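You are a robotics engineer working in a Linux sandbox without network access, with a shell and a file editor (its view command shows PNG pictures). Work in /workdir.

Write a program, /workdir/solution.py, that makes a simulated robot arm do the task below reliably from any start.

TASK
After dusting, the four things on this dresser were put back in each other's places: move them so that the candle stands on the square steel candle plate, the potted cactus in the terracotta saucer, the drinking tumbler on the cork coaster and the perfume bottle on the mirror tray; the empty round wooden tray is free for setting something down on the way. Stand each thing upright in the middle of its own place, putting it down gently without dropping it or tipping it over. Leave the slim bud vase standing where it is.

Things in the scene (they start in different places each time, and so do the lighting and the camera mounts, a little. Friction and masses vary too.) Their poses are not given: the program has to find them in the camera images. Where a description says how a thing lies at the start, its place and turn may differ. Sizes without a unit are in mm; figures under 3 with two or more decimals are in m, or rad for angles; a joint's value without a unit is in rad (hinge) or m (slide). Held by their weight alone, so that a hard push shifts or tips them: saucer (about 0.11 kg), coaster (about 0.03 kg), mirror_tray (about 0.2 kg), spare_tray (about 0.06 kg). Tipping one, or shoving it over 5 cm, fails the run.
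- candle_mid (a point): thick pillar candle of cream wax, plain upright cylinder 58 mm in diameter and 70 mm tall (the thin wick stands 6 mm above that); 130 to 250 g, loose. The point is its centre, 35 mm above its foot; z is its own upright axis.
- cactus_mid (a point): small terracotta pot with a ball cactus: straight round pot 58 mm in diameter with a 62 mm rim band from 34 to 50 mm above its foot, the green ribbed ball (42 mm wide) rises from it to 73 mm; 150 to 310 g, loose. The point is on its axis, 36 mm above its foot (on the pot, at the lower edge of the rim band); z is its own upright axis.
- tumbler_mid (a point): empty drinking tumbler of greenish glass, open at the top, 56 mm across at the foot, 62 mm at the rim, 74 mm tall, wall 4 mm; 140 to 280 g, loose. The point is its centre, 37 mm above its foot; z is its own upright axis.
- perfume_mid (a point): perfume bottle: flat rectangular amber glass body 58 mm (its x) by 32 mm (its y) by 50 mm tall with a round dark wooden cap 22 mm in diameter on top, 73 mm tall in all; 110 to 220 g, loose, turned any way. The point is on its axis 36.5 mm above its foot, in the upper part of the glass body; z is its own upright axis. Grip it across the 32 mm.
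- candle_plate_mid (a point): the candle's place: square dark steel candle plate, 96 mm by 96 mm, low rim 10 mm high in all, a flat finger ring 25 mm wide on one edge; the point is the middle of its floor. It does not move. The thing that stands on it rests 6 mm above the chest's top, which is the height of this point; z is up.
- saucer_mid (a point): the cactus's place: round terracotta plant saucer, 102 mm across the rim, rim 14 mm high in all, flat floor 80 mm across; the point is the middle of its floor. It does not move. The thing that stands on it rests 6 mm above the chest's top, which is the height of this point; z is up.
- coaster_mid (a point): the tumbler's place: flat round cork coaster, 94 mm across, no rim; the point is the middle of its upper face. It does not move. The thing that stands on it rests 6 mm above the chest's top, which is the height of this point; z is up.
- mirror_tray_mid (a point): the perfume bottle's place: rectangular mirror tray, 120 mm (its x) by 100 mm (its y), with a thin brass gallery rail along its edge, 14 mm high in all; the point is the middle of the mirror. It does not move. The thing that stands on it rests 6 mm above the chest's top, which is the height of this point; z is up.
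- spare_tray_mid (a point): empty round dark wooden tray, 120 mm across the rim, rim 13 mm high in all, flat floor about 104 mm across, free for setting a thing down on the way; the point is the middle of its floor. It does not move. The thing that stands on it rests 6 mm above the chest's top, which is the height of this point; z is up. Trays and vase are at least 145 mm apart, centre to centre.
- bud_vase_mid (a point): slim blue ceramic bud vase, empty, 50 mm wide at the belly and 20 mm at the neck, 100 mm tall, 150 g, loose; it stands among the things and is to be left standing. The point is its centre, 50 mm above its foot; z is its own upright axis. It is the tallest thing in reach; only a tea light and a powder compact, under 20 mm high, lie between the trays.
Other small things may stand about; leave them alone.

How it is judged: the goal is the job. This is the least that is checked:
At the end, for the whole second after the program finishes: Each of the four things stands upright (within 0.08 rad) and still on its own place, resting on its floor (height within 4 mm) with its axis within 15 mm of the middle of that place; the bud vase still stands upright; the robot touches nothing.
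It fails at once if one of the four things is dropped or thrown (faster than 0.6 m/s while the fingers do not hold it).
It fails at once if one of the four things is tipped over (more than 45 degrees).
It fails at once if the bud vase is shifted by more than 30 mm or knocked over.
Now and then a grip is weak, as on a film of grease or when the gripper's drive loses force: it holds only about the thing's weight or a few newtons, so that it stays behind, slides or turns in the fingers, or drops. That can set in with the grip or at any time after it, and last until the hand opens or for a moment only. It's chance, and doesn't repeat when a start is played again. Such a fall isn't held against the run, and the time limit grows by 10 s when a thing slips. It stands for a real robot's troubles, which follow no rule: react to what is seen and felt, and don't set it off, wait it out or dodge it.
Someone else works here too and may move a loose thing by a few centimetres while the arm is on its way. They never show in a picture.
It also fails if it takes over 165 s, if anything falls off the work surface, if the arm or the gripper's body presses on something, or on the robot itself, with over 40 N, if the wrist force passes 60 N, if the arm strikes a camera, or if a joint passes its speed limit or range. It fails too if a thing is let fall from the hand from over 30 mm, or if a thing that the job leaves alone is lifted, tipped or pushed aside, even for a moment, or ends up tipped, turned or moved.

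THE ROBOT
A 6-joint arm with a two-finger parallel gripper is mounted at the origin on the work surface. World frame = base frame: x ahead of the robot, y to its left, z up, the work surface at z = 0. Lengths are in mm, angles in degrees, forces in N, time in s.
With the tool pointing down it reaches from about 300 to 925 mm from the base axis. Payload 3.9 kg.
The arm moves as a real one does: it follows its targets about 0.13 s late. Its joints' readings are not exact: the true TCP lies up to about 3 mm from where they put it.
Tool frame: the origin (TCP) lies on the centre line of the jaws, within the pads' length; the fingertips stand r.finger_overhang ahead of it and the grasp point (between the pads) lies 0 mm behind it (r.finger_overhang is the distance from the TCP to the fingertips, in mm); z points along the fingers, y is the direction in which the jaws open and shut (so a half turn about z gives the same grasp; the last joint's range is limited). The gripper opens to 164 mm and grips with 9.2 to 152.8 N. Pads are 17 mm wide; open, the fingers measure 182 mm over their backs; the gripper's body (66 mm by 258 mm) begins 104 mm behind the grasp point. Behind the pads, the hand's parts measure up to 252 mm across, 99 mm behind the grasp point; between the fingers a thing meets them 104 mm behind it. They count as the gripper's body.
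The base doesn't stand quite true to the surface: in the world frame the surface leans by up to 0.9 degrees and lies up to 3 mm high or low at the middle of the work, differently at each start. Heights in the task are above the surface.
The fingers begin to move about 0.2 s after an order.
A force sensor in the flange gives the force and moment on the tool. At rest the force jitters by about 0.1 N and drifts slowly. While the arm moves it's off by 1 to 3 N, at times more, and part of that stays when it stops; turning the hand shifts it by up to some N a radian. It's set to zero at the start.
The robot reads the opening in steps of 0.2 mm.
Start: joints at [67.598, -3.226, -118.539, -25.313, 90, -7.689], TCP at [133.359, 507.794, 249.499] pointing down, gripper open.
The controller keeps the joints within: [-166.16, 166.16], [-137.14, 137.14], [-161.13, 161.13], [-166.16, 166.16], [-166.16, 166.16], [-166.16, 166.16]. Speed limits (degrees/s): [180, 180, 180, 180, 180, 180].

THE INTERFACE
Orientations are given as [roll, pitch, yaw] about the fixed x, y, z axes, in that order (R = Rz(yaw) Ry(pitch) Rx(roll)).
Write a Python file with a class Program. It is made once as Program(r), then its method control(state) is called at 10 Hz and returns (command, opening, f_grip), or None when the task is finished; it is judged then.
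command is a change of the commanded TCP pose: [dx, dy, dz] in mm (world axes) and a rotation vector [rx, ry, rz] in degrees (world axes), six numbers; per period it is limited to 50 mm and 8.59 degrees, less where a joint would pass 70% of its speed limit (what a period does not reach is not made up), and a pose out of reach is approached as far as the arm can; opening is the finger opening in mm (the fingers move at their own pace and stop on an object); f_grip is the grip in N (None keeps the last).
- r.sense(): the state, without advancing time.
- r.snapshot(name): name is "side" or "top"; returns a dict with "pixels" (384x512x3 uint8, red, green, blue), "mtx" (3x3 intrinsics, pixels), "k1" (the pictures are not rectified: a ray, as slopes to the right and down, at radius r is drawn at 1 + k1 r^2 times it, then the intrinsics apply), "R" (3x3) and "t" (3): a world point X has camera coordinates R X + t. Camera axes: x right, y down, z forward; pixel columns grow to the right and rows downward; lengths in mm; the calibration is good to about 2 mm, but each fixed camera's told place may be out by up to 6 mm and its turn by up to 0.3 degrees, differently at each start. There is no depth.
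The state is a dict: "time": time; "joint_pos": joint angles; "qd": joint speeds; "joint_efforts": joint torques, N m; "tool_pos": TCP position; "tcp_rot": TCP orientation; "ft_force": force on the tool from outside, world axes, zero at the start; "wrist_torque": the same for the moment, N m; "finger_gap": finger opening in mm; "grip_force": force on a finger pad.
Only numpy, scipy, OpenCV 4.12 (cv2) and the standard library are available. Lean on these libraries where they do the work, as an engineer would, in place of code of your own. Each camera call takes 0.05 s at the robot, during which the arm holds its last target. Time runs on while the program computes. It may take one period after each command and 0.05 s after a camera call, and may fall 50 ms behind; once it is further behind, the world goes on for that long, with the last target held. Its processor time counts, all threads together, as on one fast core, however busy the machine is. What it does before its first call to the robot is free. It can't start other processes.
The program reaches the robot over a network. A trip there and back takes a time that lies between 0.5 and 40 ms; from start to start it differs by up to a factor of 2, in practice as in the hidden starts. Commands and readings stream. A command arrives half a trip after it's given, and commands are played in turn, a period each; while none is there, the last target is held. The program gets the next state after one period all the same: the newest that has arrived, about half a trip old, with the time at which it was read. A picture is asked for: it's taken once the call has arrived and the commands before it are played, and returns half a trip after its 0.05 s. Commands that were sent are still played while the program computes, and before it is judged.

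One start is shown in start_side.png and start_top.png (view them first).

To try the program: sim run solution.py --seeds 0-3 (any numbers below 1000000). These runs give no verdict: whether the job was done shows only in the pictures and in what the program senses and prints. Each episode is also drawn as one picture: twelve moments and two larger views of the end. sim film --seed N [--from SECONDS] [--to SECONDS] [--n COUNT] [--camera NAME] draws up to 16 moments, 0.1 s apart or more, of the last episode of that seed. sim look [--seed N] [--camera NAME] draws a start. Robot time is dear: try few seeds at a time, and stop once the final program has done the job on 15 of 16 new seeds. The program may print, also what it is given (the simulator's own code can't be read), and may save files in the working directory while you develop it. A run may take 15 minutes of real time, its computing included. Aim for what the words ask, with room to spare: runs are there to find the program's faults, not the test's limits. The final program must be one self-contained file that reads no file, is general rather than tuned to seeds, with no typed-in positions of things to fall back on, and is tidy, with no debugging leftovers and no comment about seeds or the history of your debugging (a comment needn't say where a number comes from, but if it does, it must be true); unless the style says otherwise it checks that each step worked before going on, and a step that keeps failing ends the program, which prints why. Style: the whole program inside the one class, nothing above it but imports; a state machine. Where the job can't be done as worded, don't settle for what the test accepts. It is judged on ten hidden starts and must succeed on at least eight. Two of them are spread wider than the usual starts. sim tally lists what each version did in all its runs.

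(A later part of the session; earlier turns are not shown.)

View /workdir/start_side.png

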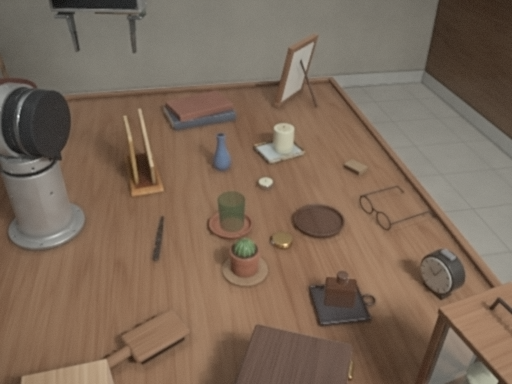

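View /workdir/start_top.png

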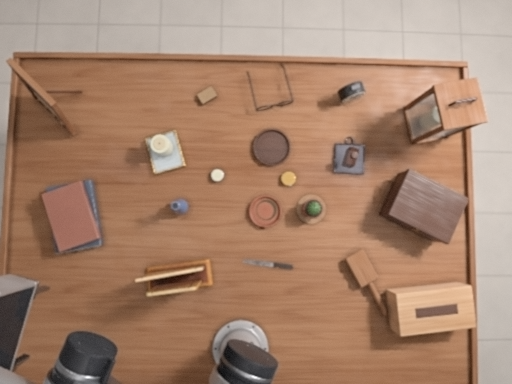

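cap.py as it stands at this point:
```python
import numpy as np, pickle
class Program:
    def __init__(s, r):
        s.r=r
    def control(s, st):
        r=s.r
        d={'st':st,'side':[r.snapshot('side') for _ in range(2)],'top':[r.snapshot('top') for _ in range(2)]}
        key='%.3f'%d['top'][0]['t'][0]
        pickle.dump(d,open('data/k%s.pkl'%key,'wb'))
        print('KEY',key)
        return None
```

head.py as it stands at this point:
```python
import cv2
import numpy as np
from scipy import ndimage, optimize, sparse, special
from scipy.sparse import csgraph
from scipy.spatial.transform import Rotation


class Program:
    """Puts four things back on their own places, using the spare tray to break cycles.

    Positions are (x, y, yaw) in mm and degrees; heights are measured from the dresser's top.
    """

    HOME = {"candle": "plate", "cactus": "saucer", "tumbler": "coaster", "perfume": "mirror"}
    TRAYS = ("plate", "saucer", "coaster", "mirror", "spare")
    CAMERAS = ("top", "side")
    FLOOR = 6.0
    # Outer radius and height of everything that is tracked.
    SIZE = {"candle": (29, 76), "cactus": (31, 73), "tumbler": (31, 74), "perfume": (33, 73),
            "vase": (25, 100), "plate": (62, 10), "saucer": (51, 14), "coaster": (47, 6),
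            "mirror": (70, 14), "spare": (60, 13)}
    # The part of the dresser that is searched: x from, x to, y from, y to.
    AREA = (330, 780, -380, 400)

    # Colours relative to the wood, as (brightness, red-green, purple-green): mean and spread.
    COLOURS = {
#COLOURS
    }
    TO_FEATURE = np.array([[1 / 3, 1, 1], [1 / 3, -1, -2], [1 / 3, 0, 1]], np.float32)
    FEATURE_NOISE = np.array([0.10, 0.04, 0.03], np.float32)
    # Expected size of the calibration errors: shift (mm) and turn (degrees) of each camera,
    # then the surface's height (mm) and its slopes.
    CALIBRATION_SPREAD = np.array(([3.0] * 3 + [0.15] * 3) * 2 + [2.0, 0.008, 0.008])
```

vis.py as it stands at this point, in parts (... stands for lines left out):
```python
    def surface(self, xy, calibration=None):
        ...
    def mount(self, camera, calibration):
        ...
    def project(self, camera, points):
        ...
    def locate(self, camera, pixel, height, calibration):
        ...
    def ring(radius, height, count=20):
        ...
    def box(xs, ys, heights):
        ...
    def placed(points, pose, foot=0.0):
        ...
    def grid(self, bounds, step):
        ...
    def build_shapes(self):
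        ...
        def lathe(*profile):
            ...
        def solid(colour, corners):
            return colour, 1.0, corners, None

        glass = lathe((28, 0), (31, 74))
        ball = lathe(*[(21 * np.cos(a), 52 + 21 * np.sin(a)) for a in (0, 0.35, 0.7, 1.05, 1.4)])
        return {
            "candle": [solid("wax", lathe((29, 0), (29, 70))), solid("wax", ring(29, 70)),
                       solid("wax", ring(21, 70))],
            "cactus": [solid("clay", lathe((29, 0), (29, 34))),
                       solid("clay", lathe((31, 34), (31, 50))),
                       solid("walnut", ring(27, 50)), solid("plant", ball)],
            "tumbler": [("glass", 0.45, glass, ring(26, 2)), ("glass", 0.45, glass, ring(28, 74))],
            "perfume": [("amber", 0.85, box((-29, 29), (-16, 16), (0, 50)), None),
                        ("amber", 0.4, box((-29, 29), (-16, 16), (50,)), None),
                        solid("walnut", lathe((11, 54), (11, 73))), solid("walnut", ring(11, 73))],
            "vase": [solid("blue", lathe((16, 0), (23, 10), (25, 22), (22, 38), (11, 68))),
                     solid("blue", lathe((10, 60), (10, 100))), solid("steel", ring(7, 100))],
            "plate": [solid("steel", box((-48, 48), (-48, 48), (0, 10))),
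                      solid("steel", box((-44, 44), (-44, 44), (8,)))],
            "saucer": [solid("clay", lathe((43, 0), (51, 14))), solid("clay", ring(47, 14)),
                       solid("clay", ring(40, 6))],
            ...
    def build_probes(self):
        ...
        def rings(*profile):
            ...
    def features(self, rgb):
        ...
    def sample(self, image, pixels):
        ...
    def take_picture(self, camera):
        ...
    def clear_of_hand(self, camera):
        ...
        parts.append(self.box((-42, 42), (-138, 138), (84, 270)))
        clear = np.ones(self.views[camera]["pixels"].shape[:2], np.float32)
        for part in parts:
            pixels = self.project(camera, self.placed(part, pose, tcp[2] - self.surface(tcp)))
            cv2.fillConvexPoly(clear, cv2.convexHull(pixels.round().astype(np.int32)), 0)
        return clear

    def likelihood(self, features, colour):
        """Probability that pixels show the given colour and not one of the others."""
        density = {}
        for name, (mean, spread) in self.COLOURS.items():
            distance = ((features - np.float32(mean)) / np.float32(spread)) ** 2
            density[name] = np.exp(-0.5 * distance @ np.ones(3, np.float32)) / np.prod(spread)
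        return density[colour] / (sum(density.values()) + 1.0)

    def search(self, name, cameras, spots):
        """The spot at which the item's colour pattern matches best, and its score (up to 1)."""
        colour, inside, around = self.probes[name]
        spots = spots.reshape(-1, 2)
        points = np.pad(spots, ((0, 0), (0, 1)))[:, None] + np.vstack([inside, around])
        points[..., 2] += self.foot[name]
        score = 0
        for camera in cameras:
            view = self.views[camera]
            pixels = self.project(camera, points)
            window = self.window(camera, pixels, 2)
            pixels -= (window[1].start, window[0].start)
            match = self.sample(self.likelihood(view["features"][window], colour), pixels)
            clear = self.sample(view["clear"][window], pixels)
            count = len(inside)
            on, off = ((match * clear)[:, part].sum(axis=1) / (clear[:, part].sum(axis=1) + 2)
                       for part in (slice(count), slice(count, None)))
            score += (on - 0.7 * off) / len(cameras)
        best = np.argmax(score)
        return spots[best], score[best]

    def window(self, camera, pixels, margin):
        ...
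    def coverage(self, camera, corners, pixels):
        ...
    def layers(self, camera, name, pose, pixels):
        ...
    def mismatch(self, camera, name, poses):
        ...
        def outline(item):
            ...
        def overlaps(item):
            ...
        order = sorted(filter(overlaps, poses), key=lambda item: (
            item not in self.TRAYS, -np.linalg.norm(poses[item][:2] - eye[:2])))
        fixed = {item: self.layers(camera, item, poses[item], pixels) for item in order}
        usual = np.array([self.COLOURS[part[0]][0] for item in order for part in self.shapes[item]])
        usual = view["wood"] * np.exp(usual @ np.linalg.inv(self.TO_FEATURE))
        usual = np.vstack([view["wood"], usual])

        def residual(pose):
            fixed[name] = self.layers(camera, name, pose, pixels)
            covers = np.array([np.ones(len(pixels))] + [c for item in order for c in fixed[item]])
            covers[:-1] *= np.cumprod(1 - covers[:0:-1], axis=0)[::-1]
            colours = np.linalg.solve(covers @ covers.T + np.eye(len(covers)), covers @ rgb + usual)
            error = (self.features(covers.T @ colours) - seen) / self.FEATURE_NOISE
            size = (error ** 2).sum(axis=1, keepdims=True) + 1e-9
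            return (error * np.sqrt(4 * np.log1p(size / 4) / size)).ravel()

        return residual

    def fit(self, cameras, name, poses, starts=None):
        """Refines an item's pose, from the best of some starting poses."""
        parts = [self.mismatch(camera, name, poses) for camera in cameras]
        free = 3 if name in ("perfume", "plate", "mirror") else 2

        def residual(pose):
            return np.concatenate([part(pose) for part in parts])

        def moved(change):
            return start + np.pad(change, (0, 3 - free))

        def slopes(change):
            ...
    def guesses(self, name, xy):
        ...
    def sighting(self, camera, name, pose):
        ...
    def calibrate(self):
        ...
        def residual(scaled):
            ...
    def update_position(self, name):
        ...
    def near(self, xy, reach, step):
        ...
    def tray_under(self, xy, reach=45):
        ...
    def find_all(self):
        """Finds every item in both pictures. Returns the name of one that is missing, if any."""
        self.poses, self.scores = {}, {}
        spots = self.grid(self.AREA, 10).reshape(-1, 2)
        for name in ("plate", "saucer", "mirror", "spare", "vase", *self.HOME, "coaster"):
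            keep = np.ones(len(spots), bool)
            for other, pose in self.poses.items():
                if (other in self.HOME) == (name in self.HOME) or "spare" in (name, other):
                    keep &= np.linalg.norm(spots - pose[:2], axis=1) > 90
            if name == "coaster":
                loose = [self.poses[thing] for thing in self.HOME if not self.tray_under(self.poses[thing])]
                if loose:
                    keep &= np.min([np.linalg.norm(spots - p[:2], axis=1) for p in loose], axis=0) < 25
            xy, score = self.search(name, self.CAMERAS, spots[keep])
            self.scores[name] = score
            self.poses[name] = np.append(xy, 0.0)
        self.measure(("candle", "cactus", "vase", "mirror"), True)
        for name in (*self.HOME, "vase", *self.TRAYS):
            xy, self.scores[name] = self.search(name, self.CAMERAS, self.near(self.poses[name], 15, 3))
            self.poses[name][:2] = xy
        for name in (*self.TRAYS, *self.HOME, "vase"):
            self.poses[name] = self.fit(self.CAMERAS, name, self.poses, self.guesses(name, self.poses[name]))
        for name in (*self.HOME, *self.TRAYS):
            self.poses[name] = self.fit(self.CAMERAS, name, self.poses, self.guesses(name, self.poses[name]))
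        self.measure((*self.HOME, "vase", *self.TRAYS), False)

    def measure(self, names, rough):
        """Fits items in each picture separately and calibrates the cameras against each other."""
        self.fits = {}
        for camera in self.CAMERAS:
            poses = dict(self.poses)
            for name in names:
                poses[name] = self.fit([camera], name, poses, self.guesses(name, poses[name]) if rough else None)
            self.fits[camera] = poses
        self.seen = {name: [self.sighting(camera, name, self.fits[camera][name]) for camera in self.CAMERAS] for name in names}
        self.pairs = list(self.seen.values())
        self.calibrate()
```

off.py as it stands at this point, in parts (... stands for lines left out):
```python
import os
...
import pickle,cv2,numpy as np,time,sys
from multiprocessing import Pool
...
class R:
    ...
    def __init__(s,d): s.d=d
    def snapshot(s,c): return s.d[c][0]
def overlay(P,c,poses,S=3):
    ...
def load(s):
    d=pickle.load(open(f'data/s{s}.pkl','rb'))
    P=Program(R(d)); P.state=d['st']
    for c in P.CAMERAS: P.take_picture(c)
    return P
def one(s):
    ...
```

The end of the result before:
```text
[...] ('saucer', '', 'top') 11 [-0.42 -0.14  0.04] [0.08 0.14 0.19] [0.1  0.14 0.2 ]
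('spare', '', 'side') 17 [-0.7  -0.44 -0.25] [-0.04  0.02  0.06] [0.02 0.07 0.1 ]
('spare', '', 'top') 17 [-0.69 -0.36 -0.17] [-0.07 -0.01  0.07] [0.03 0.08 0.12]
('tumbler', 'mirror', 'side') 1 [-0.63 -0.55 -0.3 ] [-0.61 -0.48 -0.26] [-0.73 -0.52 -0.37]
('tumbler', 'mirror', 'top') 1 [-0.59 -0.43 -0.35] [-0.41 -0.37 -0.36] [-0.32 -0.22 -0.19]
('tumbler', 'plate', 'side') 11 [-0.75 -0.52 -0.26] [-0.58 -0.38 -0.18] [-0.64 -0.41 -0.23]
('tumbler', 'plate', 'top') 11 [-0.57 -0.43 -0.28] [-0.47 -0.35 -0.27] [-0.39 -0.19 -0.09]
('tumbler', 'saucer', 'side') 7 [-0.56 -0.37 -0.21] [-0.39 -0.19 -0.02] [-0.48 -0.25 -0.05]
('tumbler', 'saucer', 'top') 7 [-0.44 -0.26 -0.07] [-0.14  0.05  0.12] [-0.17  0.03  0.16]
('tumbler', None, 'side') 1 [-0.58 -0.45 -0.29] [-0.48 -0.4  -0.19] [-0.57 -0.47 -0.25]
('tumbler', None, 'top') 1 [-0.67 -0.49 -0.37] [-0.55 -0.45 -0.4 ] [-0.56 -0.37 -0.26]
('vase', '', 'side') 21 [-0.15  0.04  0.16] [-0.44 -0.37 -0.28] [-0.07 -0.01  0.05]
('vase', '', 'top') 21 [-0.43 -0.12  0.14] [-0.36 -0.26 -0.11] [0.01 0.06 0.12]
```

```bash
cd /workdir; cat > col.txt <<'E'
        "wood": ((0, 0, 0), (0.12, 0.025, 0.015)),
        "shadow": ((-0.3, 0.03, 0), (0.25, 0.035, 0.02)),
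        "wax": ((0.45, -0.22, -0.12), (0.14, 0.04, 0.025)),
        "plant": ((-0.08, -0.40, -0.48), (0.2, 0.07, 0.09)),
        "glass": ((-0.48, -0.32, -0.32), (0.16, 0.15, 0.16)),
        "amber": ((-0.5, 0.10, 0.13), (0.16, 0.09, 0.04)),
        "clay": ((-0.08, 0.13, 0.14), (0.15, 0.04, 0.035)),
        "blue": ((-0.02, -0.34, 0.02), (0.17, 0.08, 0.05)),
        "steel": ((-0.58, -0.21, 0.01), (0.3, 0.06, 0.04)),
        "mirror": ((0.38, -0.27, -0.05), (0.17, 0.04, 0.025)),
        "cork": ((0.1, -0.05, -0.04), (0.15, 0.025, 0.022)),
        "walnut": ((-0.42, 0.0, 0.075), (0.17, 0.04, 0.025)),
        "brass": ((0.1, -0.12, -0.12), (0.3, 0.07, 0.08)),
E
sed -i 's/AREA = (330, 780, -380, 400)/AREA = (300, 800, -440, 440)/' head.py; python3 off.py
sed -i 's/^            error = (self.features(covers.T @ colours)/            self.dbg = (pixels, covers.T @ colours, rgb)\n&/' vis.py
cat > cmp.py <<'E'
from off import *
O=pickle.load(open('O.pkl','rb'))
rows=[]
for s,names in ((3,('saucer','spare','perfume')),(19,('saucer','spare','coaster')),(8,('saucer','plate','mirror')),(6,('saucer','coaster','vase')),(18,('candle','perfume','tumbler'))):
    o=O[s];P=load(s); P.calibration=o['cal']; P.poses=o['poses']
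    for c in P.CAMERAS:
      row=[]
      for n in names:
        P.mismatch(c,n,P.poses)(P.poses[n]); px,a,b=P.dbg; px=(px-px.min(0)).astype(int)
        for v in (b,a):
            im=np.zeros((px[:,1].max()+1,px[:,0].max()+1,3),'uint8'); im[px[:,1],px[:,0]]=np.clip(v[:,::-1],0,255)
            row.append(cv2.resize(im,(300,300),interpolation=cv2.INTER_CUBIC))
      rows.append(np.hstack(row))
cv2.imwrite('z.png',np.vstack(rows[:6])); cv2.imwrite('z2.png',np.vstack(rows[6:]))
E
python3 cmp.py
```

View /workdir/z.png

View /workdir/z2.png

```text
['plate', 'saucer', 'mirror', 'spare', 'vase', 'candle', 'cactus', 'tumbler', 'perfume', 'coaster']
0 3.4s [ 2.4  4.5  0.8  0.7  2.6  0.9  0.3  8.   1.8 33.7] [ 2.2  0.2 -0.4] [61 45 52 80 79 77 85 33 28 45]
1 2.9s [ 1.4  3.   1.9 20.6  2.4  1.9  0.9  3.4  1.7  4.4] [-3.1  1.  -0.1] [34 47 29 15 65 68 89 63 59 52]
2 2.8s [3.7 6.6 0.5 4.3 1.4 1.8 0.7 3.5 2.7 1.9] [-0.6 -0.2 -0.2] [70 67 47 69 75 62 84 27 70 44]
3 2.7s [ 2.3 10.6  0.2  8.   0.3  2.2  1.4  1.1  1.2  0.3] [11.2 -0.8 -0.2] [46 77 54 77 75 81 89 72 50 44]
4 3.1s [0.9 4.8 3.9 2.1 1.7 3.9 4.7 2.6 1.4 1.9] [-3.3  0.  -0.5] [37 76 55 74 65 85 85 64 55 48]
5 2.8s [1.1 1.4 0.3 1.8 0.4 1.  0.5 7.  1.4 2.9] [-4.  -0.4 -0. ] [68 57 64 80 83 81 88 29 64 46]
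6 2.8s [2.  1.7 1.4 1.6 0.9 0.8 1.4 0.8 3.9 9.7] [-0.6  0.8  1.1] [49 75 67 86 66 55 80 61 54 31]
7 2.7s [ 1.  10.7  0.8  3.3  0.3  0.6  1.2  3.2  5.4  1.4] [ 1.1 -1.1  0.2] [61 65 52 83 79 82 86 23 41 48]
8 2.8s [ 1.1  9.6  3.5  1.9  0.4  2.2  1.   0.2 14.2  0.7] [-8.  -0.9  0.8] [46 78 48 80 68 85 85 72 53 17]
9 2.6s [0.4 1.4 1.  2.5 1.1 0.8 1.5 0.9 1.4 2.2] [-10.5   0.3   0. ] [53 50 68 58 70 79 87 30 58 40]
10 2.8s [1.2 5.4 1.  1.8 3.1 1.2 5.  3.5 9.6 0.7] [0.1 0.  0.2] [64 50 43 82 63 76 85 21 18 54]
11 3.7s [1.7 5.5 2.6 4.9 0.7 2.  1.7 1.  0.9 1. ] [-12.7   0.4   0.1] [50 66 64 85 84 69 88 67 60 44]
12 3.5s [2.4 9.  0.5 6.1 1.  1.1 2.4 5.  7.4 2.1] [ 1.5  1.1 -1.2] [72 50 54 69 83 78 89 26 52 32]
13 2.6s [0.8 3.9 0.3 7.1 0.4 1.3 0.9 1.3 5.1 1.5] [ 3.7 -0.1 -0.1] [49 70 55 73 67 82 84 80 50 53]
14 2.7s [1.9 1.7 1.1 3.1 0.2 1.5 1.1 0.7 5.3 2.1] [ 4.7 -0.5  0. ] [35 72 64 76 76 83 89 69 66 42]
15 2.8s [0.5 2.9 0.8 2.4 1.5 1.8 0.1 2.3 0.7 2.4] [-9.1  0.1 -0. ] [42 78 47 83 80 80 86 60 53 50]
16 2.7s [0.5 6.  1.8 2.2 1.  1.7 1.7 1.6 1.  0.6] [-4.2 -1.  -0.2] [48 65 62 70 75 79 86 65 62 48]
17 3.0s [0.1 6.3 0.9 4.9 1.5 3.7 0.7 0.1 4.7 1. ] [-28.7  -0.3  -0.3] [51 62 57 86 73 77 80 66 61 30]
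18 2.9s [1.5 6.5 0.7 2.3 1.5 9.  0.2 2.7 1.3 6.8] [-10.7  -1.2  -0.7] [51 60 56 73 77 80 88 73 52 45]
19 3.0s [ 2.4 13.   0.5  5.7  1.2  0.5  0.5  3.5  3.7  4.9] [-7.  -0.5  0.1] [67 61 61 74 78 81 84 33 48 32]
20 2.8s [ 0.7 11.2  2.8  3.   1.1  1.6  2.4  3.4  3.8  0.9] [-8.1 -0.6 -0.5] [23 59 18 43 60 69 88 72 63 47]
21 3.0s [0.1 5.5 0.7 5.1 3.1 0.6 3.5 9.3 1.  2.1] [3.5 0.9 0.2] [60 63 49 79 66 80 81 34 42 46]
22 3.1s [ 0.9  3.6  2.2  2.7  3.5  0.8  3.   2.4 37.5  1.2] [-19.6  -1.9   0.6] [41 48 45 53 71 76 82 28 22 27]
23 3.0s [1.1 4.1 0.7 2.8 1.1 2.9 1.4 1.  1.4 1.7] [-0.6 -0.4 -0.2] [45 77 57 77 69 80 87 70 72 14]
plate [0.3 0.5] [0.6 1.3] [ 347.9 -392.4   -5.2] [693.3 372.   81.6]
saucer [0.3 5.4] [0.9 3.2] [ 392.2 -324.5    0. ] [682.5 348.1   0. ]
mirror [-0.2  0.3] [0.6 1.5] [ 376.6 -313.2   -5.4] [701.1 333.3 167.7]
spare [0.6 2.8] [0.6 4. ] [ 376.8 -354.9    0. ] [709.4 366.7   0. ]
vase [-0.3 -0.6] [0.7 1.2] [ 424.1 -258.     0. ] [674.3 283.1   0. ]
candle [-0.3 -0.8] [0.7 2.3] [ 365.5 -317.2    0. ] [699.8 291.8   0. ]
cactus [-0.1 -1. ] [0.4 1.3] [ 385.3 -279.2    0. ] [698.9 331.6   0. ]
tumbler [ 0.4 -2.3] [0.7 2.8] [ 344.8 -395.1    0. ] [694.9 296.3   0. ]
perfume [-0.8 -1.4] [2.8 8.5] [ 340.3 -456.3   -2.7] [673.  445.9 170.7]
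coaster [-0.1  1.5] [3.3 6.2] [ 386.  -319.1    0. ] [695.2 351.2   0. ]
[0.3 0.3 0.3 0.3 0.4 0.5 0.3 0.3 0.5 0.5 0.4 0.6 0.3 0.8 0.7] [-0.1 -0.1 -0.1  0.4 -0.2 -0.2  0.1  0.1 -0.1 -0.1  0.1  0.3  0.1  0.   0.3]
```

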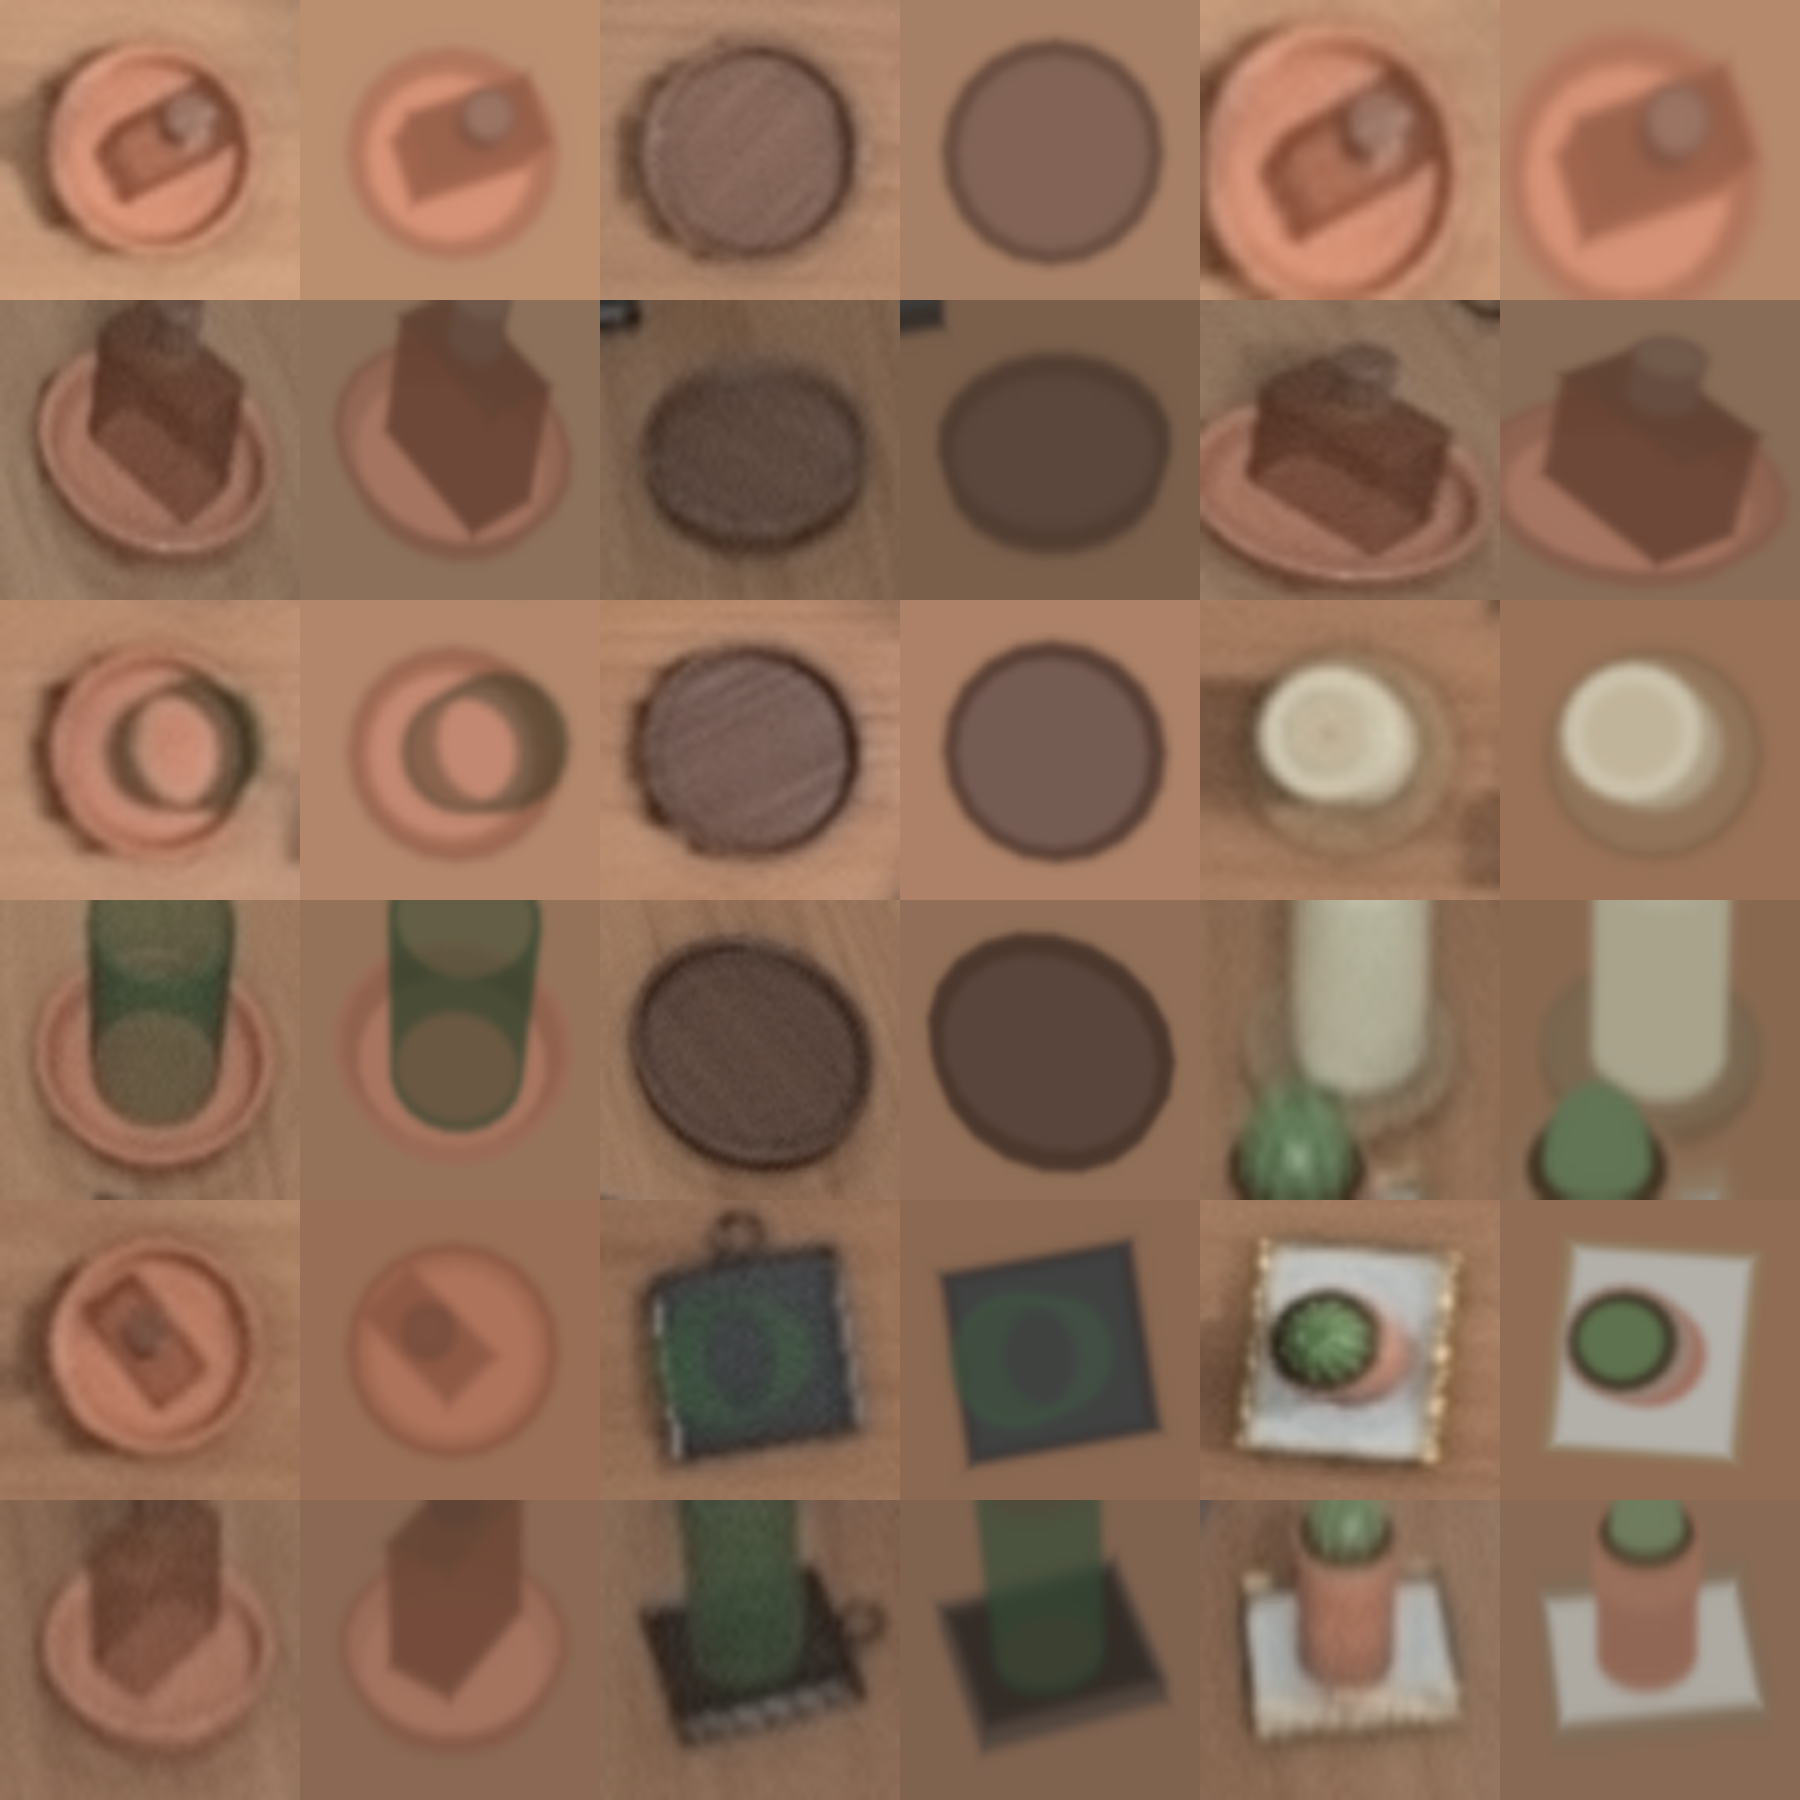

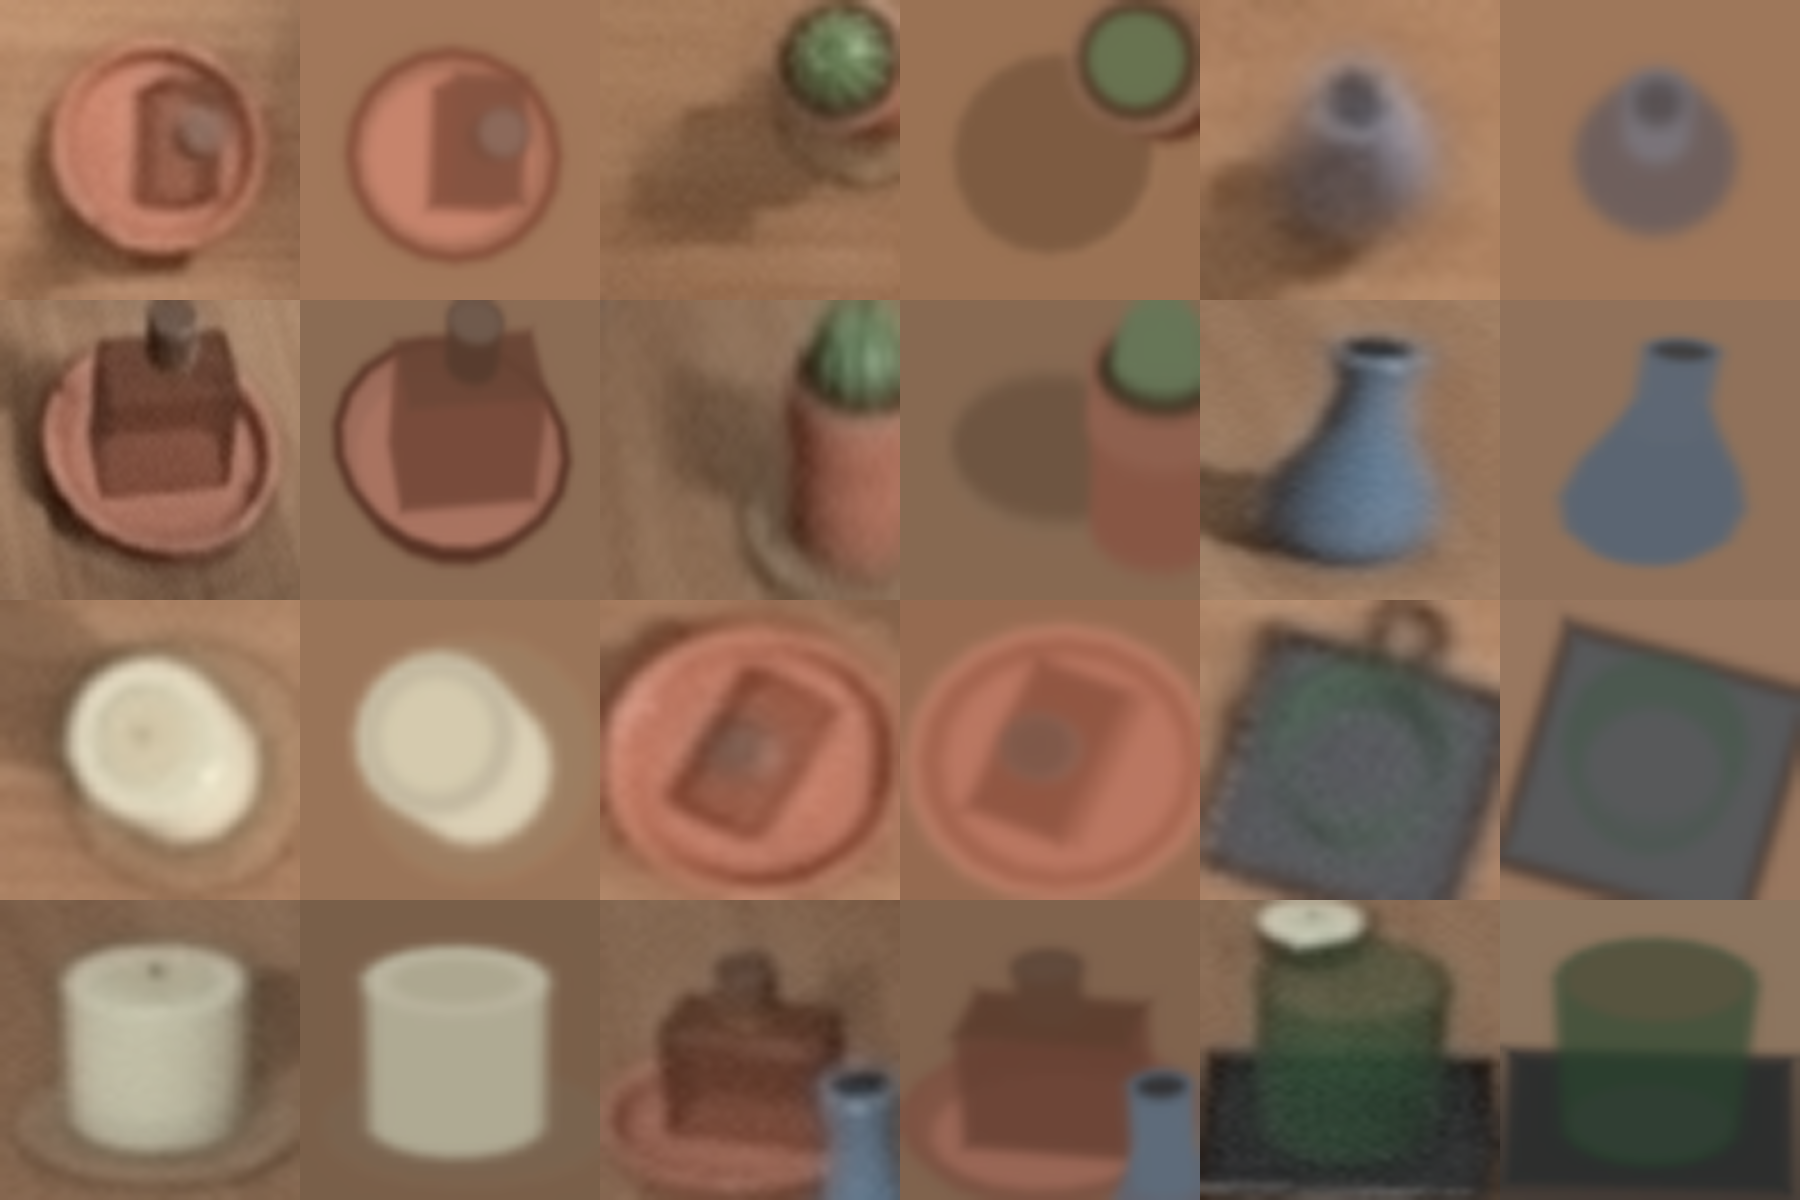

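```bash
cd /workdir; python3 - <<'E'
s=open('vis.py').read()
s=s.replace('''[("amber", 0.85, box((-29, 29), (-16, 16), (0, 50)), None),
                        ("amber", 0.4, box((-29, 29), (-16, 16), (50,)), None),''','''[("amber", 0.75, box((-28, 28), (-15, 15), (0, 50)), None),
                        ("amber", 0.4, box((-28, 28), (-15, 15), (0, 50)),
                         box((-26, 26), (-13, 13), (2,))),
                        ("amber", 0.3, box((-28, 28), (-15, 15), (50,)), None),''')
s=s.replace('''[solid("clay", lathe((43, 0), (51, 14))), solid("clay", ring(47, 14)),
                       solid("clay", ring(40, 6))]''','''[solid("clay", lathe((43, 0), (51, 13))), solid("clay", ring(42, 8))]''')
s=s.replace("(self.features(covers.T @ colours) - seen) / self.FEATURE_NOISE","(self.features(covers.T @ colours) - seen) / noise")
s=s.replace("        def residual(pose):\n            fixed","        noise = (self.BRIGHTNESS_NOISE.get(name, 0.15), *self.RATIO_NOISE)\n\n        def residual(pose):\n            fixed")
s=s.replace('''                poses[name] = self.fit([camera], name, poses, self.guesses(name, poses[name]) if rough else None)''','''                poses[name] = self.fit([camera], name, poses, self.guesses(name, poses[name]) if rough else None)''')
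open('vis.py','w').write(s)
s=open('head.py').read()
s=s.replace("    FEATURE_NOISE = np.array([0.10, 0.04, 0.03], np.float32)\n",'''    RATIO_NOISE = (0.03, 0.02)
    BRIGHTNESS_NOISE = {"coaster": 0.6, "saucer": 0.6, "spare": 0.3, "perfume": 0.06}
''')
open('head.py','w').write(s)
E
python3 off.py; python3 cmp.py
```

```text
['plate', 'saucer', 'mirror', 'spare', 'vase', 'candle', 'cactus', 'tumbler', 'perfume', 'coaster']
0 4.3s [1.8 1.7 0.7 0.6 2.2 1.  0.8 6.9 0.9 4.8] [ 0.5  0.1 -0.7] [61 44 53 80 79 77 85 33 28 45]
1 3.0s [ 1.2  2.   1.7 17.5  6.   1.2  1.1  1.8  1.3  4.9] [-2.3  0.6 -0.2] [34 48 29 16 64 68 89 63 58 51]
2 4.2s [4.5 5.9 0.5 3.6 1.7 1.6 0.4 3.  1.2 3.4] [-3.1 -0.2 -0.4] [70 67 46 70 75 62 84 28 71 43]
3 2.9s [1.2 6.3 0.  6.5 0.3 2.  1.3 1.3 1.5 0.7] [ 8.  -0.4 -0.2] [46 78 55 76 75 81 88 72 50 44]
4 3.3s [1.7 3.1 3.  2.3 1.1 1.1 3.5 2.6 1.7 1.5] [-1.9  0.3 -0.4] [37 77 55 74 65 85 85 64 54 48]
5 3.1s [0.4 0.2 0.6 1.9 1.2 0.8 0.8 7.7 1.  1.3] [-1.2 -0.4 -0.1] [68 57 64 79 83 81 88 29 64 46]
6 3.0s [1.9 1.3 1.  2.6 1.5 0.7 1.  1.3 4.3 1.8] [-0.4  0.9  0.7] [48 76 68 85 66 55 80 61 53 32]
7 3.0s [ 1.4 10.2  0.8  2.8  0.9  1.3  1.4  0.6  3.7  1.7] [ 0.1 -0.7  0.1] [62 64 53 83 79 82 86 23 41 47]
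8 2.8s [1.4 5.6 2.5 2.  0.4 1.  0.9 0.4 8.1 0.5] [-4.3  0.4  0.9] [46 78 47 80 69 85 85 72 53 17]
9 2.7s [0.6 0.3 0.7 1.6 1.7 0.1 2.2 0.7 0.7 2.7] [-5.3  0.5  0.3] [53 51 68 57 70 79 87 30 59 40]
10 2.8s [1.  4.5 0.8 3.6 1.9 0.3 4.2 2.7 9.1 1.5] [-1.4 -0.   0.1] [64 50 43 82 63 76 85 21 18 54]
11 2.9s [1.1 3.5 2.4 3.6 1.3 1.  2.  0.6 0.9 1.4] [-9.4  0.5 -0.1] [50 66 64 84 84 69 88 67 60 44]
12 2.9s [4.  3.2 0.9 3.8 0.7 1.2 4.2 7.1 3.5 1.2] [ 2.2  1.  -0.9] [72 50 54 69 83 78 89 26 52 32]
13 2.6s [0.2 3.5 0.5 5.2 0.8 1.4 0.9 0.8 1.8 2.7] [ 0.8 -0.2  0.1] [49 70 55 73 67 82 84 80 50 53]
14 2.7s [1.4 1.4 1.  2.9 0.3 1.3 1.2 0.6 3.7 3.9] [ 2.4 -0.4 -0. ] [35 72 64 76 76 83 89 69 66 42]
15 2.9s [0.2 2.9 1.2 2.5 1.5 3.1 0.2 1.2 1.8 3.9] [-5.7 -0.3  0.1] [42 78 47 83 80 80 86 60 53 49]
16 2.9s [0.7 2.6 2.  1.3 1.4 1.2 2.1 1.4 0.6 0. ] [-0.6 -0.8  0.1] [48 65 62 70 75 79 86 65 62 48]
17 2.7s [0.4 4.9 0.6 3.4 1.  2.  1.9 0.8 1.2 9.5] [-7.4 -0.1  0.2] [51 63 57 86 73 77 80 66 62 31]
18 2.9s [1.1 5.2 0.4 2.5 1.5 7.1 0.4 1.8 1.1 3. ] [-7.3  0.1 -0.5] [51 60 56 73 77 80 87 73 52 45]
19 2.9s [1.8 9.7 0.6 3.4 1.3 0.7 1.  5.7 3.8 3.7] [-4.  -0.3  0.1] [67 60 61 75 78 81 84 33 48 31]
20 2.7s [0.5 1.9 1.3 4.2 0.3 1.3 3.9 2.3 9.5 0.7] [-5.2 -0.7 -0.7] [23 61 18 42 60 69 88 71 62 47]
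21 2.8s [1.5 5.8 0.2 2.5 0.4 0.2 3.7 5.8 1.7 0.3] [2.  0.9 0.4] [60 65 50 79 65 80 82 35 42 45]
22 3.0s [ 0.7  1.5  0.7  1.1  6.7  1.4  3.1  4.1 12.4  0.2] [-47.7  -1.2   0.5] [41 48 45 53 71 76 83 28 22 27]
23 2.6s [1.1 4.1 0.6 3.5 0.7 1.6 1.4 1.  1.4 0.3] [-0.2 -0.4 -0.2] [45 78 56 77 69 81 87 70 72 14]
plate [0.4 0.5] [0.5 1.4] [ 348.6 -392.2   -5. ] [693.8 373.   81.5]
saucer [0.3 3.3] [0.7 2.5] [ 392.1 -325.6    0. ] [681.7 351.2   0. ]
mirror [-0.3 -0.3] [0.4 1.1] [ 376.1 -312.8   -5.3] [701.7 333.5 167.4]
spare [0.5 2.8] [0.6 3.3] [ 373.9 -354.8    0. ] [709.7 363.7   0. ]
vase [-0.2 -0.7] [0.6 1.8] [ 424.  -261.7    0. ] [674.1 284.    0. ]
candle [-0.5 -0.4] [0.7 1.6] [ 365.1 -316.8    0. ] [700.9 293.2   0. ]
cactus [-0.2 -1.2] [0.4 1.3] [ 385.6 -279.2    0. ] [698.9 331.7   0. ]
tumbler [ 0.2 -0.9] [0.7 2.7] [ 344.9 -394.9    0. ] [695.1 297.4   0. ]
perfume [-0.7 -1.1] [1.9 3.8] [ 351.2 -458.3    4.5] [673.3 475.  175.7]
coaster [0.4 1.3] [1.5 2.1] [ 385.7 -319.     0. ] [696.5 299.4   0. ]
[0.3 0.3 0.3 0.3 0.4 0.5 0.3 0.3 0.5 0.6 0.3 0.6 0.2 0.6 0.8] [-0.1 -0.1 -0.1  0.3 -0.2 -0.2  0.1  0.1 -0.1 -0.1  0.1  0.2  0.1  0.   0.1]
```

```bash
cd /workdir; sim run cap.py --seeds 24-55 > cap.log; python3 - <<'E'
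import re,os
t=open('cap.log').read()
for s,k in re.findall(r'seed (\d+):.*?KEY (\S+)',t,re.S): os.rename(f'data/k{k}.pkl',f'data/s{s}.pkl')
s=open('vis.py').read()
s=s.replace('''    def likelihood(self, features, colour):
        """Probability that pixels show the given colour and not one of the others."""''','''    def likelihoods(self, features):
        """For each known colour, the probability that pixels show it."""''')
s=s.replace("        return density[colour] / (sum(density.values()) + 1.0)","        total = sum(density.values()) + 1.0\n        return {name: value / total for name, value in density.items()}")
s=s.replace('''            match = self.sample(self.likelihood(view["features"][window], colour), pixels)
            clear = self.sample(view["clear"][window], pixels)
            count = len(inside)
            on, off = ((match * clear)[:, part].sum(axis=1) / (clear[:, part].sum(axis=1) + 2)
                       for part in (slice(count), slice(count, None)))
            score += (on - 0.7 * off) / len(cameras)
''','''            chance = self.likelihoods(view["features"][window])
            wrong = chance[colour]
            if name in self.TRAYS and name != "coaster":
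                wrong = 1 - chance["wood"] - chance["shadow"] - chance["cork"]
            clear = self.sample(view["clear"][window], pixels)
            on, off = ((self.sample(image, pixels[:, part]) * clear[:, part]).sum(axis=1)
                       / (clear[:, part].sum(axis=1) + 2)
                       for image, part in ((chance[colour], slice(len(inside))),
                                           (wrong, slice(len(inside), None))))
            score += on * (1 - off) ** 2 / len(cameras)
''')
s=s.replace('''            if name == "coaster":
                loose''','''            if name == "perfume":
                taken = [self.tray_under(self.poses[thing]) for thing in self.HOME if thing != name]
                free = [self.poses[tray] for tray in ("plate", "saucer") if tray not in taken]
                if free:
                    keep &= np.min([np.linalg.norm(spots - p[:2], axis=1) for p in free], axis=0) < 40
            if name == "coaster":
                loose''')
open('vis.py','w').write(s)
E
python3 off.py
cat > show.py <<'E'
import pickle,cv2,sys,numpy as np
O=pickle.load(open('O.pkl','rb'))
S=[int(a) for a in sys.argv[1:]]
cv2.imwrite('z.png',np.hstack([np.vstack([O[s]['ims'][0],cv2.copyMakeBorder(O[s]['ims'][1],0,0,0,50,0)]) for s in S]))
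E
```

```text
['plate', 'saucer', 'mirror', 'spare', 'vase', 'candle', 'cactus', 'tumbler', 'perfume', 'coaster']
0 2.7s [ 1.9 10.2  0.7  1.4  2.2  0.9  1.3  0.5  0.8  4.4] [ 0.5  0.1 -0.7] [53 28 38 77 74 60 85 30 27 42]
1 2.9s [1.1 3.6 1.4 1.4 2.6 1.5 3.1 2.6 0.8 3.2] [-2.2 -0.1 -0.3] [32 33 25 13 62 48 89 57 50 47]
2 2.6s [4.6 5.9 0.4 3.6 1.7 1.5 0.5 2.9 1.2 3.7] [-3.1 -0.2 -0.4] [63 46 39 59 71 51 81 26 69 43]
3 2.7s [1.2 6.2 0.2 6.4 0.3 2.  1.5 1.3 1.5 0.7] [ 8.  -0.4 -0.2] [38 66 47 67 69 69 88 63 48 44]
4 3.2s [1.6 3.1 3.  2.3 1.1 1.1 3.5 2.5 1.7 1.5] [-1.9  0.3 -0.4] [30 53 41 64 61 77 85 58 49 47]
5 2.9s [0.4 0.2 0.6 1.9 1.1 0.6 0.8 7.7 1.  1.3] [-1.2 -0.4 -0.1] [54 41 50 76 78 72 88 27 63 43]
6 2.7s [2.  1.3 1.1 2.6 1.5 0.7 0.9 1.2 4.3 1.8] [-0.5  0.9  0.7] [41 60 57 84 62 46 80 55 52 32]
7 2.7s [2.3 5.1 0.9 5.2 3.5 2.  1.7 6.8 2.6 1. ] [ 0.1 -0.7  0.1] [54 44 47 78 70 70 86 22 41 45]
8 2.8s [1.4 5.5 2.5 2.  0.4 1.1 0.9 0.4 8.2 0.6] [-4.3  0.5  1. ] [38 56 42 78 64 78 84 63 50 20]
9 2.7s [0.6 0.6 0.7 1.6 1.7 0.1 2.1 0.8 0.6 2.8] [-5.4  0.5  0.3] [49 34 58 56 66 66 87 29 57 40]
10 2.6s [1.  4.1 1.  5.1 1.2 0.7 2.3 3.1 1.  3.2] [-0.4 -0.   0.1] [60 38 34 80 59 58 85 20 10 53]
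11 2.8s [1.2 3.6 2.5 3.6 1.3 0.9 2.  0.6 0.9 1.4] [-9.5  0.5 -0.1] [42 44 50 82 74 61 88 60 52 44]
12 2.9s [4.1 3.3 0.8 3.8 0.7 1.1 4.2 6.8 3.4 1.3] [ 2.2  1.  -0.9] [63 40 44 67 74 64 89 26 49 32]
13 2.7s [0.2 3.5 0.5 5.3 0.8 1.3 0.9 0.9 1.8 2.8] [ 0.8 -0.3  0.1] [34 54 48 59 62 70 84 73 46 52]
14 2.6s [1.5 1.4 1.  2.9 0.3 1.3 1.2 0.6 3.8 4. ] [ 2.3 -0.4 -0. ] [29 54 57 75 72 71 89 62 59 38]
15 2.7s [0.2 2.9 1.2 2.5 1.5 3.1 0.2 1.2 1.8 3.8] [-5.7 -0.3  0.1] [35 64 42 82 75 70 85 54 52 46]
16 3.0s [0.7 2.6 2.  1.3 1.4 1.2 2.1 1.4 0.6 0. ] [-0.6 -0.8  0.1] [39 48 51 61 71 68 86 60 54 46]
17 2.7s [0.3 4.7 0.6 3.4 1.  2.  1.9 0.8 1.2 9.5] [-7.5 -0.1  0.2] [42 33 48 84 69 64 80 60 56 31]
18 2.7s [1.1 5.3 0.4 2.5 1.5 7.1 0.4 1.8 1.1 3. ] [-7.3  0.1 -0.6] [42 38 45 72 73 68 87 66 44 43]
19 2.9s [1.9 9.8 0.6 3.5 1.3 0.7 0.9 5.6 3.8 3.7] [-3.9 -0.3  0.1] [62 50 55 69 70 69 84 33 48 31]
20 2.7s [ 0.7  8.3 16.3  2.6  1.8 16.   2.3  0.8  1.2  1.1] [-5.6 -0.7  7.8] [17 46 16 43 55 45 88 64 54 47]
21 2.8s [1.4 5.7 0.2 2.5 0.5 0.3 3.7 5.8 1.7 0.3] [2.1 0.9 0.4] [54 50 41 73 61 65 82 34 39 44]
22 2.8s [1.7 3.7 1.2 4.4 2.  1.5 2.6 1.6 1.8 0.2] [-8.6 -0.8  0.5] [37 37 33 51 67 72 83 27  8 28]
23 2.8s [1.  4.  0.6 3.3 0.6 1.6 1.4 1.  1.3 0.3] [-0.2 -0.5 -0.2] [35 55 47 75 64 74 87 63 63 17]
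24 2.7s [0.7 5.6 0.6 0.7 0.8 1.4 0.7 5.6 1.8 5.1] [ 1.6 -0.3 -0. ] [54 47 59 22 76 51 81 27 83 48]
25 2.5s [1.3 2.2 1.4 0.6 1.4 1.4 1.3 2.4 1.1 2. ] [ 2.1 -1.  -0.2] [44 51 52 78 69 69 87 51 45 50]
26 2.6s [2.  4.  2.5 1.8 0.7 1.1 1.9 1.6 1.2 0.7] [ 0.3 -0.5 -0.1] [41 56 56 78 66 60 84 51 52 15]
27 2.8s [1.1 3.2 0.6 2.3 3.8 2.1 3.1 1.5 5.6 3.4] [ 0.3  0.7 -0.2] [34 59 30 66 70 56 83 65 42 53]
28 2.7s [0.5 5.2 1.2 3.8 1.3 1.7 2.5 4.5 1.7 1.7] [ 0.8  0.7 -0.1] [61 49 40 82 72 68 87 27 51 31]
29 2.3s [1.7 6.6 0.1 0.5 0.5 0.8 0.6 0.9 3.1 1.1] [1.7 0.  0.6] [62 44 57 72 75 54 87 26 38 24]
30 2.7s [1.2 1.3 0.8 1.7 0.8 0.3 2.4 5.4 1.4 1.5] [ 0.6 -0.3 -0.2] [71 31 48 59 79 62 87 32 22 50]
31 2.6s [1.7 8.7 0.3 5.1 1.3 1.6 1.1 0.8 0.5 0.8] [-2.4 -1.  -0.5] [42 36 45 76 70 72 88 66 54 29]
32 2.8s [0.4 6.5 0.7 3.3 1.3 0.5 4.3 2.2 0.8 2.3] [ 2.6 -0.8 -0.3] [38 49 37 45 71 65 84 68 49 44]
33 3.3s [0.1 6.9 1.1 5.4 0.8 1.9 2.9 5.9 1.9 0.9] [-4.   0.7  0.3] [54 32 56 79 69 61 86 17 42 48]
34 2.8s [2.3 6.8 0.9 2.8 1.4 0.2 1.9 5.2 0.2 2.1] [-0.1 -0.3  0.7] [56 45 40 73 62 65 78 20 14 45]
35 2.8s [0.7 5.4 1.2 2.8 0.3 1.7 0.3 2.7 4.2 2.1] [ 0.6 -0.5  0. ] [50 45 43 73 71 69 85 27 47 44]
36 2.8s [2.2 0.2 0.2 2.4 0.6 2.4 1.7 0.7 7.8 1.6] [-1.3  0.1  0.1] [36 46 53 58 63 69 89 61 59 31]
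37 2.8s [2.3 1.4 0.6 3.6 0.2 1.2 1.1 2.5 2.6 3.7] [ 0.3 -2.3  0.6] [41 60 60 56 75 29 80 66 51  7]
38 2.8s [0.6 6.  2.3 5.9 1.2 0.2 4.2 0.8 0.9 2.1] [-2.1 -1.1 -0.9] [41 43 41 84 73 62 85 58 44 51]
39 2.8s [1.6 1.3 1.5 0.9 0.3 1.9 1.1 9.1 0.4 3.2] [-1.8 -0.2  0.8] [51 50 54 51 71 70 84 35 25 32]
40 3.0s [0.4 5.7 0.8 7.5 0.6 2.2 2.8 0.9 3.4 1.3] [5.2 0.6 0.6] [22 30  7 43 55 41 86 61 54 61]
41 3.1s [ 3.4 11.   1.   5.8  1.1  0.9  4.5  5.8  1.1  1.3] [-2.8 -0.   0.7] [63 38 16 13 76 49 75 25 12 35]
42 2.7s [0.3 0.1 1.  3.5 0.7 1.  2.3 3.3 0.5 5. ] [ 0.7 -0.4 -0.1] [59 48 52 72 79 67 89 15 36 49]
43 2.7s [0.8 5.3 0.9 5.3 1.1 0.7 1.4 0.7 1.7 0.7] [ 6.3 -1.3  0.2] [32 64 31 62 70 59 84 68 63 55]
44 2.8s [0.3 2.6 1.5 4.2 0.4 0.9 1.3 2.  0.7 1.3] [-1.3 -0.1 -0.2] [39 65 51 68 75 69 86 63 41 28]
45 3.1s [0.6 4.9 1.8 2.8 0.7 3.  2.5 0.2 0.3 0.7] [-18.8  -2.8   0.4] [39 41 54 81 71 67 83 59 61 20]
46 2.8s [1.  3.4 3.4 0.8 0.3 0.4 0.7 1.8 3.1 3.2] [ 1.4 -1.9 -0.5] [38 61 51 81 69 71 87 69 51 44]
47 2.8s [0.4 5.4 0.5 5.1 1.1 0.9 1.8 3.3 1.3 2.7] [1.2 0.3 0.2] [65 52 33 52 68 57 83 24 41 48]
48 2.8s [1.9 5.6 0.6 4.8 1.3 0.5 0.5 1.2 4.5 0.6] [ 1.3 -1.1  0.1] [26 47 46 57 71 76 84 67 52 35]
49 2.7s [0.7 9.5 1.  1.9 1.5 2.3 1.7 2.  1.3 3.1] [-1.8 -0.3 -0.3] [44 26 45 63 63 69 84 12 34 39]
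50 2.6s [0.9 2.1 1.9 3.8 0.8 0.3 1.9 6.  2.2 1.9] [-0.4 -0.2  0.9] [49 42 55 65 66 69 89 26 51 52]
51 2.7s [1.9 8.6 0.9 7.6 0.4 0.6 1.4 3.9 1.9 4.7] [0.4 0.1 0.7] [55 34 10 66 68 44 86 22 36 58]
52 2.7s [0.2 1.2 1.4 2.7 1.4 0.8 2.2 0.8 3.7 2.6] [3.1 0.3 0.4] [44 34 59 71 72 47 84 30 59 50]
53 2.8s [1.3 8.5 0.8 5.4 0.7 1.2 4.5 2.  0.7 0.7] [ 2.2 -0.4 -0. ] [60 32 31 78 71 62 83 32 41 52]
54 2.9s [4.8 6.3 0.9 8.9 0.9 3.  1.1 1.7 1.6 1.6] [-4.  -0.7  0.3] [59 40 50 63 70 69 86 23  6 47]
55 2.9s [1.6 7.2 1.4 7.  0.7 0.6 2.3 2.3 3.3 2.8] [ 4.6 -0.4 -1.3] [43 60 47 63 71 70 88 55 40 28]
plate [0.2 0.7] [0.5 1.3] [ 343.3 -392.2   -6.5] [693.8 373.7  81.9]
saucer [0.1 4.4] [1.4 3.3] [ 379.2 -350.3    0. ] [696.4 345.5   0. ]
mirror [-0.3 -0.2] [2.2 1.1] [ 390.9 -336.9   -5.7] [828.5 366.1 172.4]
spare [0.5 3.3] [0.7 2. ] [ 317.9 -354.8    0. ] [709.7 346.9   0. ]
vase [-0.2 -0.6] [0.6 1. ] [ 422.2 -297.9    0. ] [689.8 285.6   0. ]
candle [-0.5 -0.2] [0.6 2.6] [ 366.3 -316.8    0. ] [712.7 367.1   0. ]
cactus [-0.1 -1.8] [0.4 1.1] [ 365. -337.    0.] [699.8 331.7   0. ]
tumbler [ 0.3 -1.4] [0.8 2.7] [ 338.9 -394.8    0. ] [702.  358.7   0. ]
perfume [-0.1 -1.2] [0.7 2. ] [ 386.3 -330.2   -6.3] [684.1 371.  175.7]
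coaster [0.2 1.3] [1.3 2. ] [ 366.6 -319.     0. ] [697.5 356.8   0. ]
[0.4 0.3 0.3 0.4 0.5 0.5 0.4 0.3 0.4 0.5 0.4 0.6 0.3 0.7 0.7] [-0.  -0.  -0.1  0.2 -0.1 -0.   0.   0.  -0.2 -0.1  0.   0.   0.2 -0.  -0.1]
```

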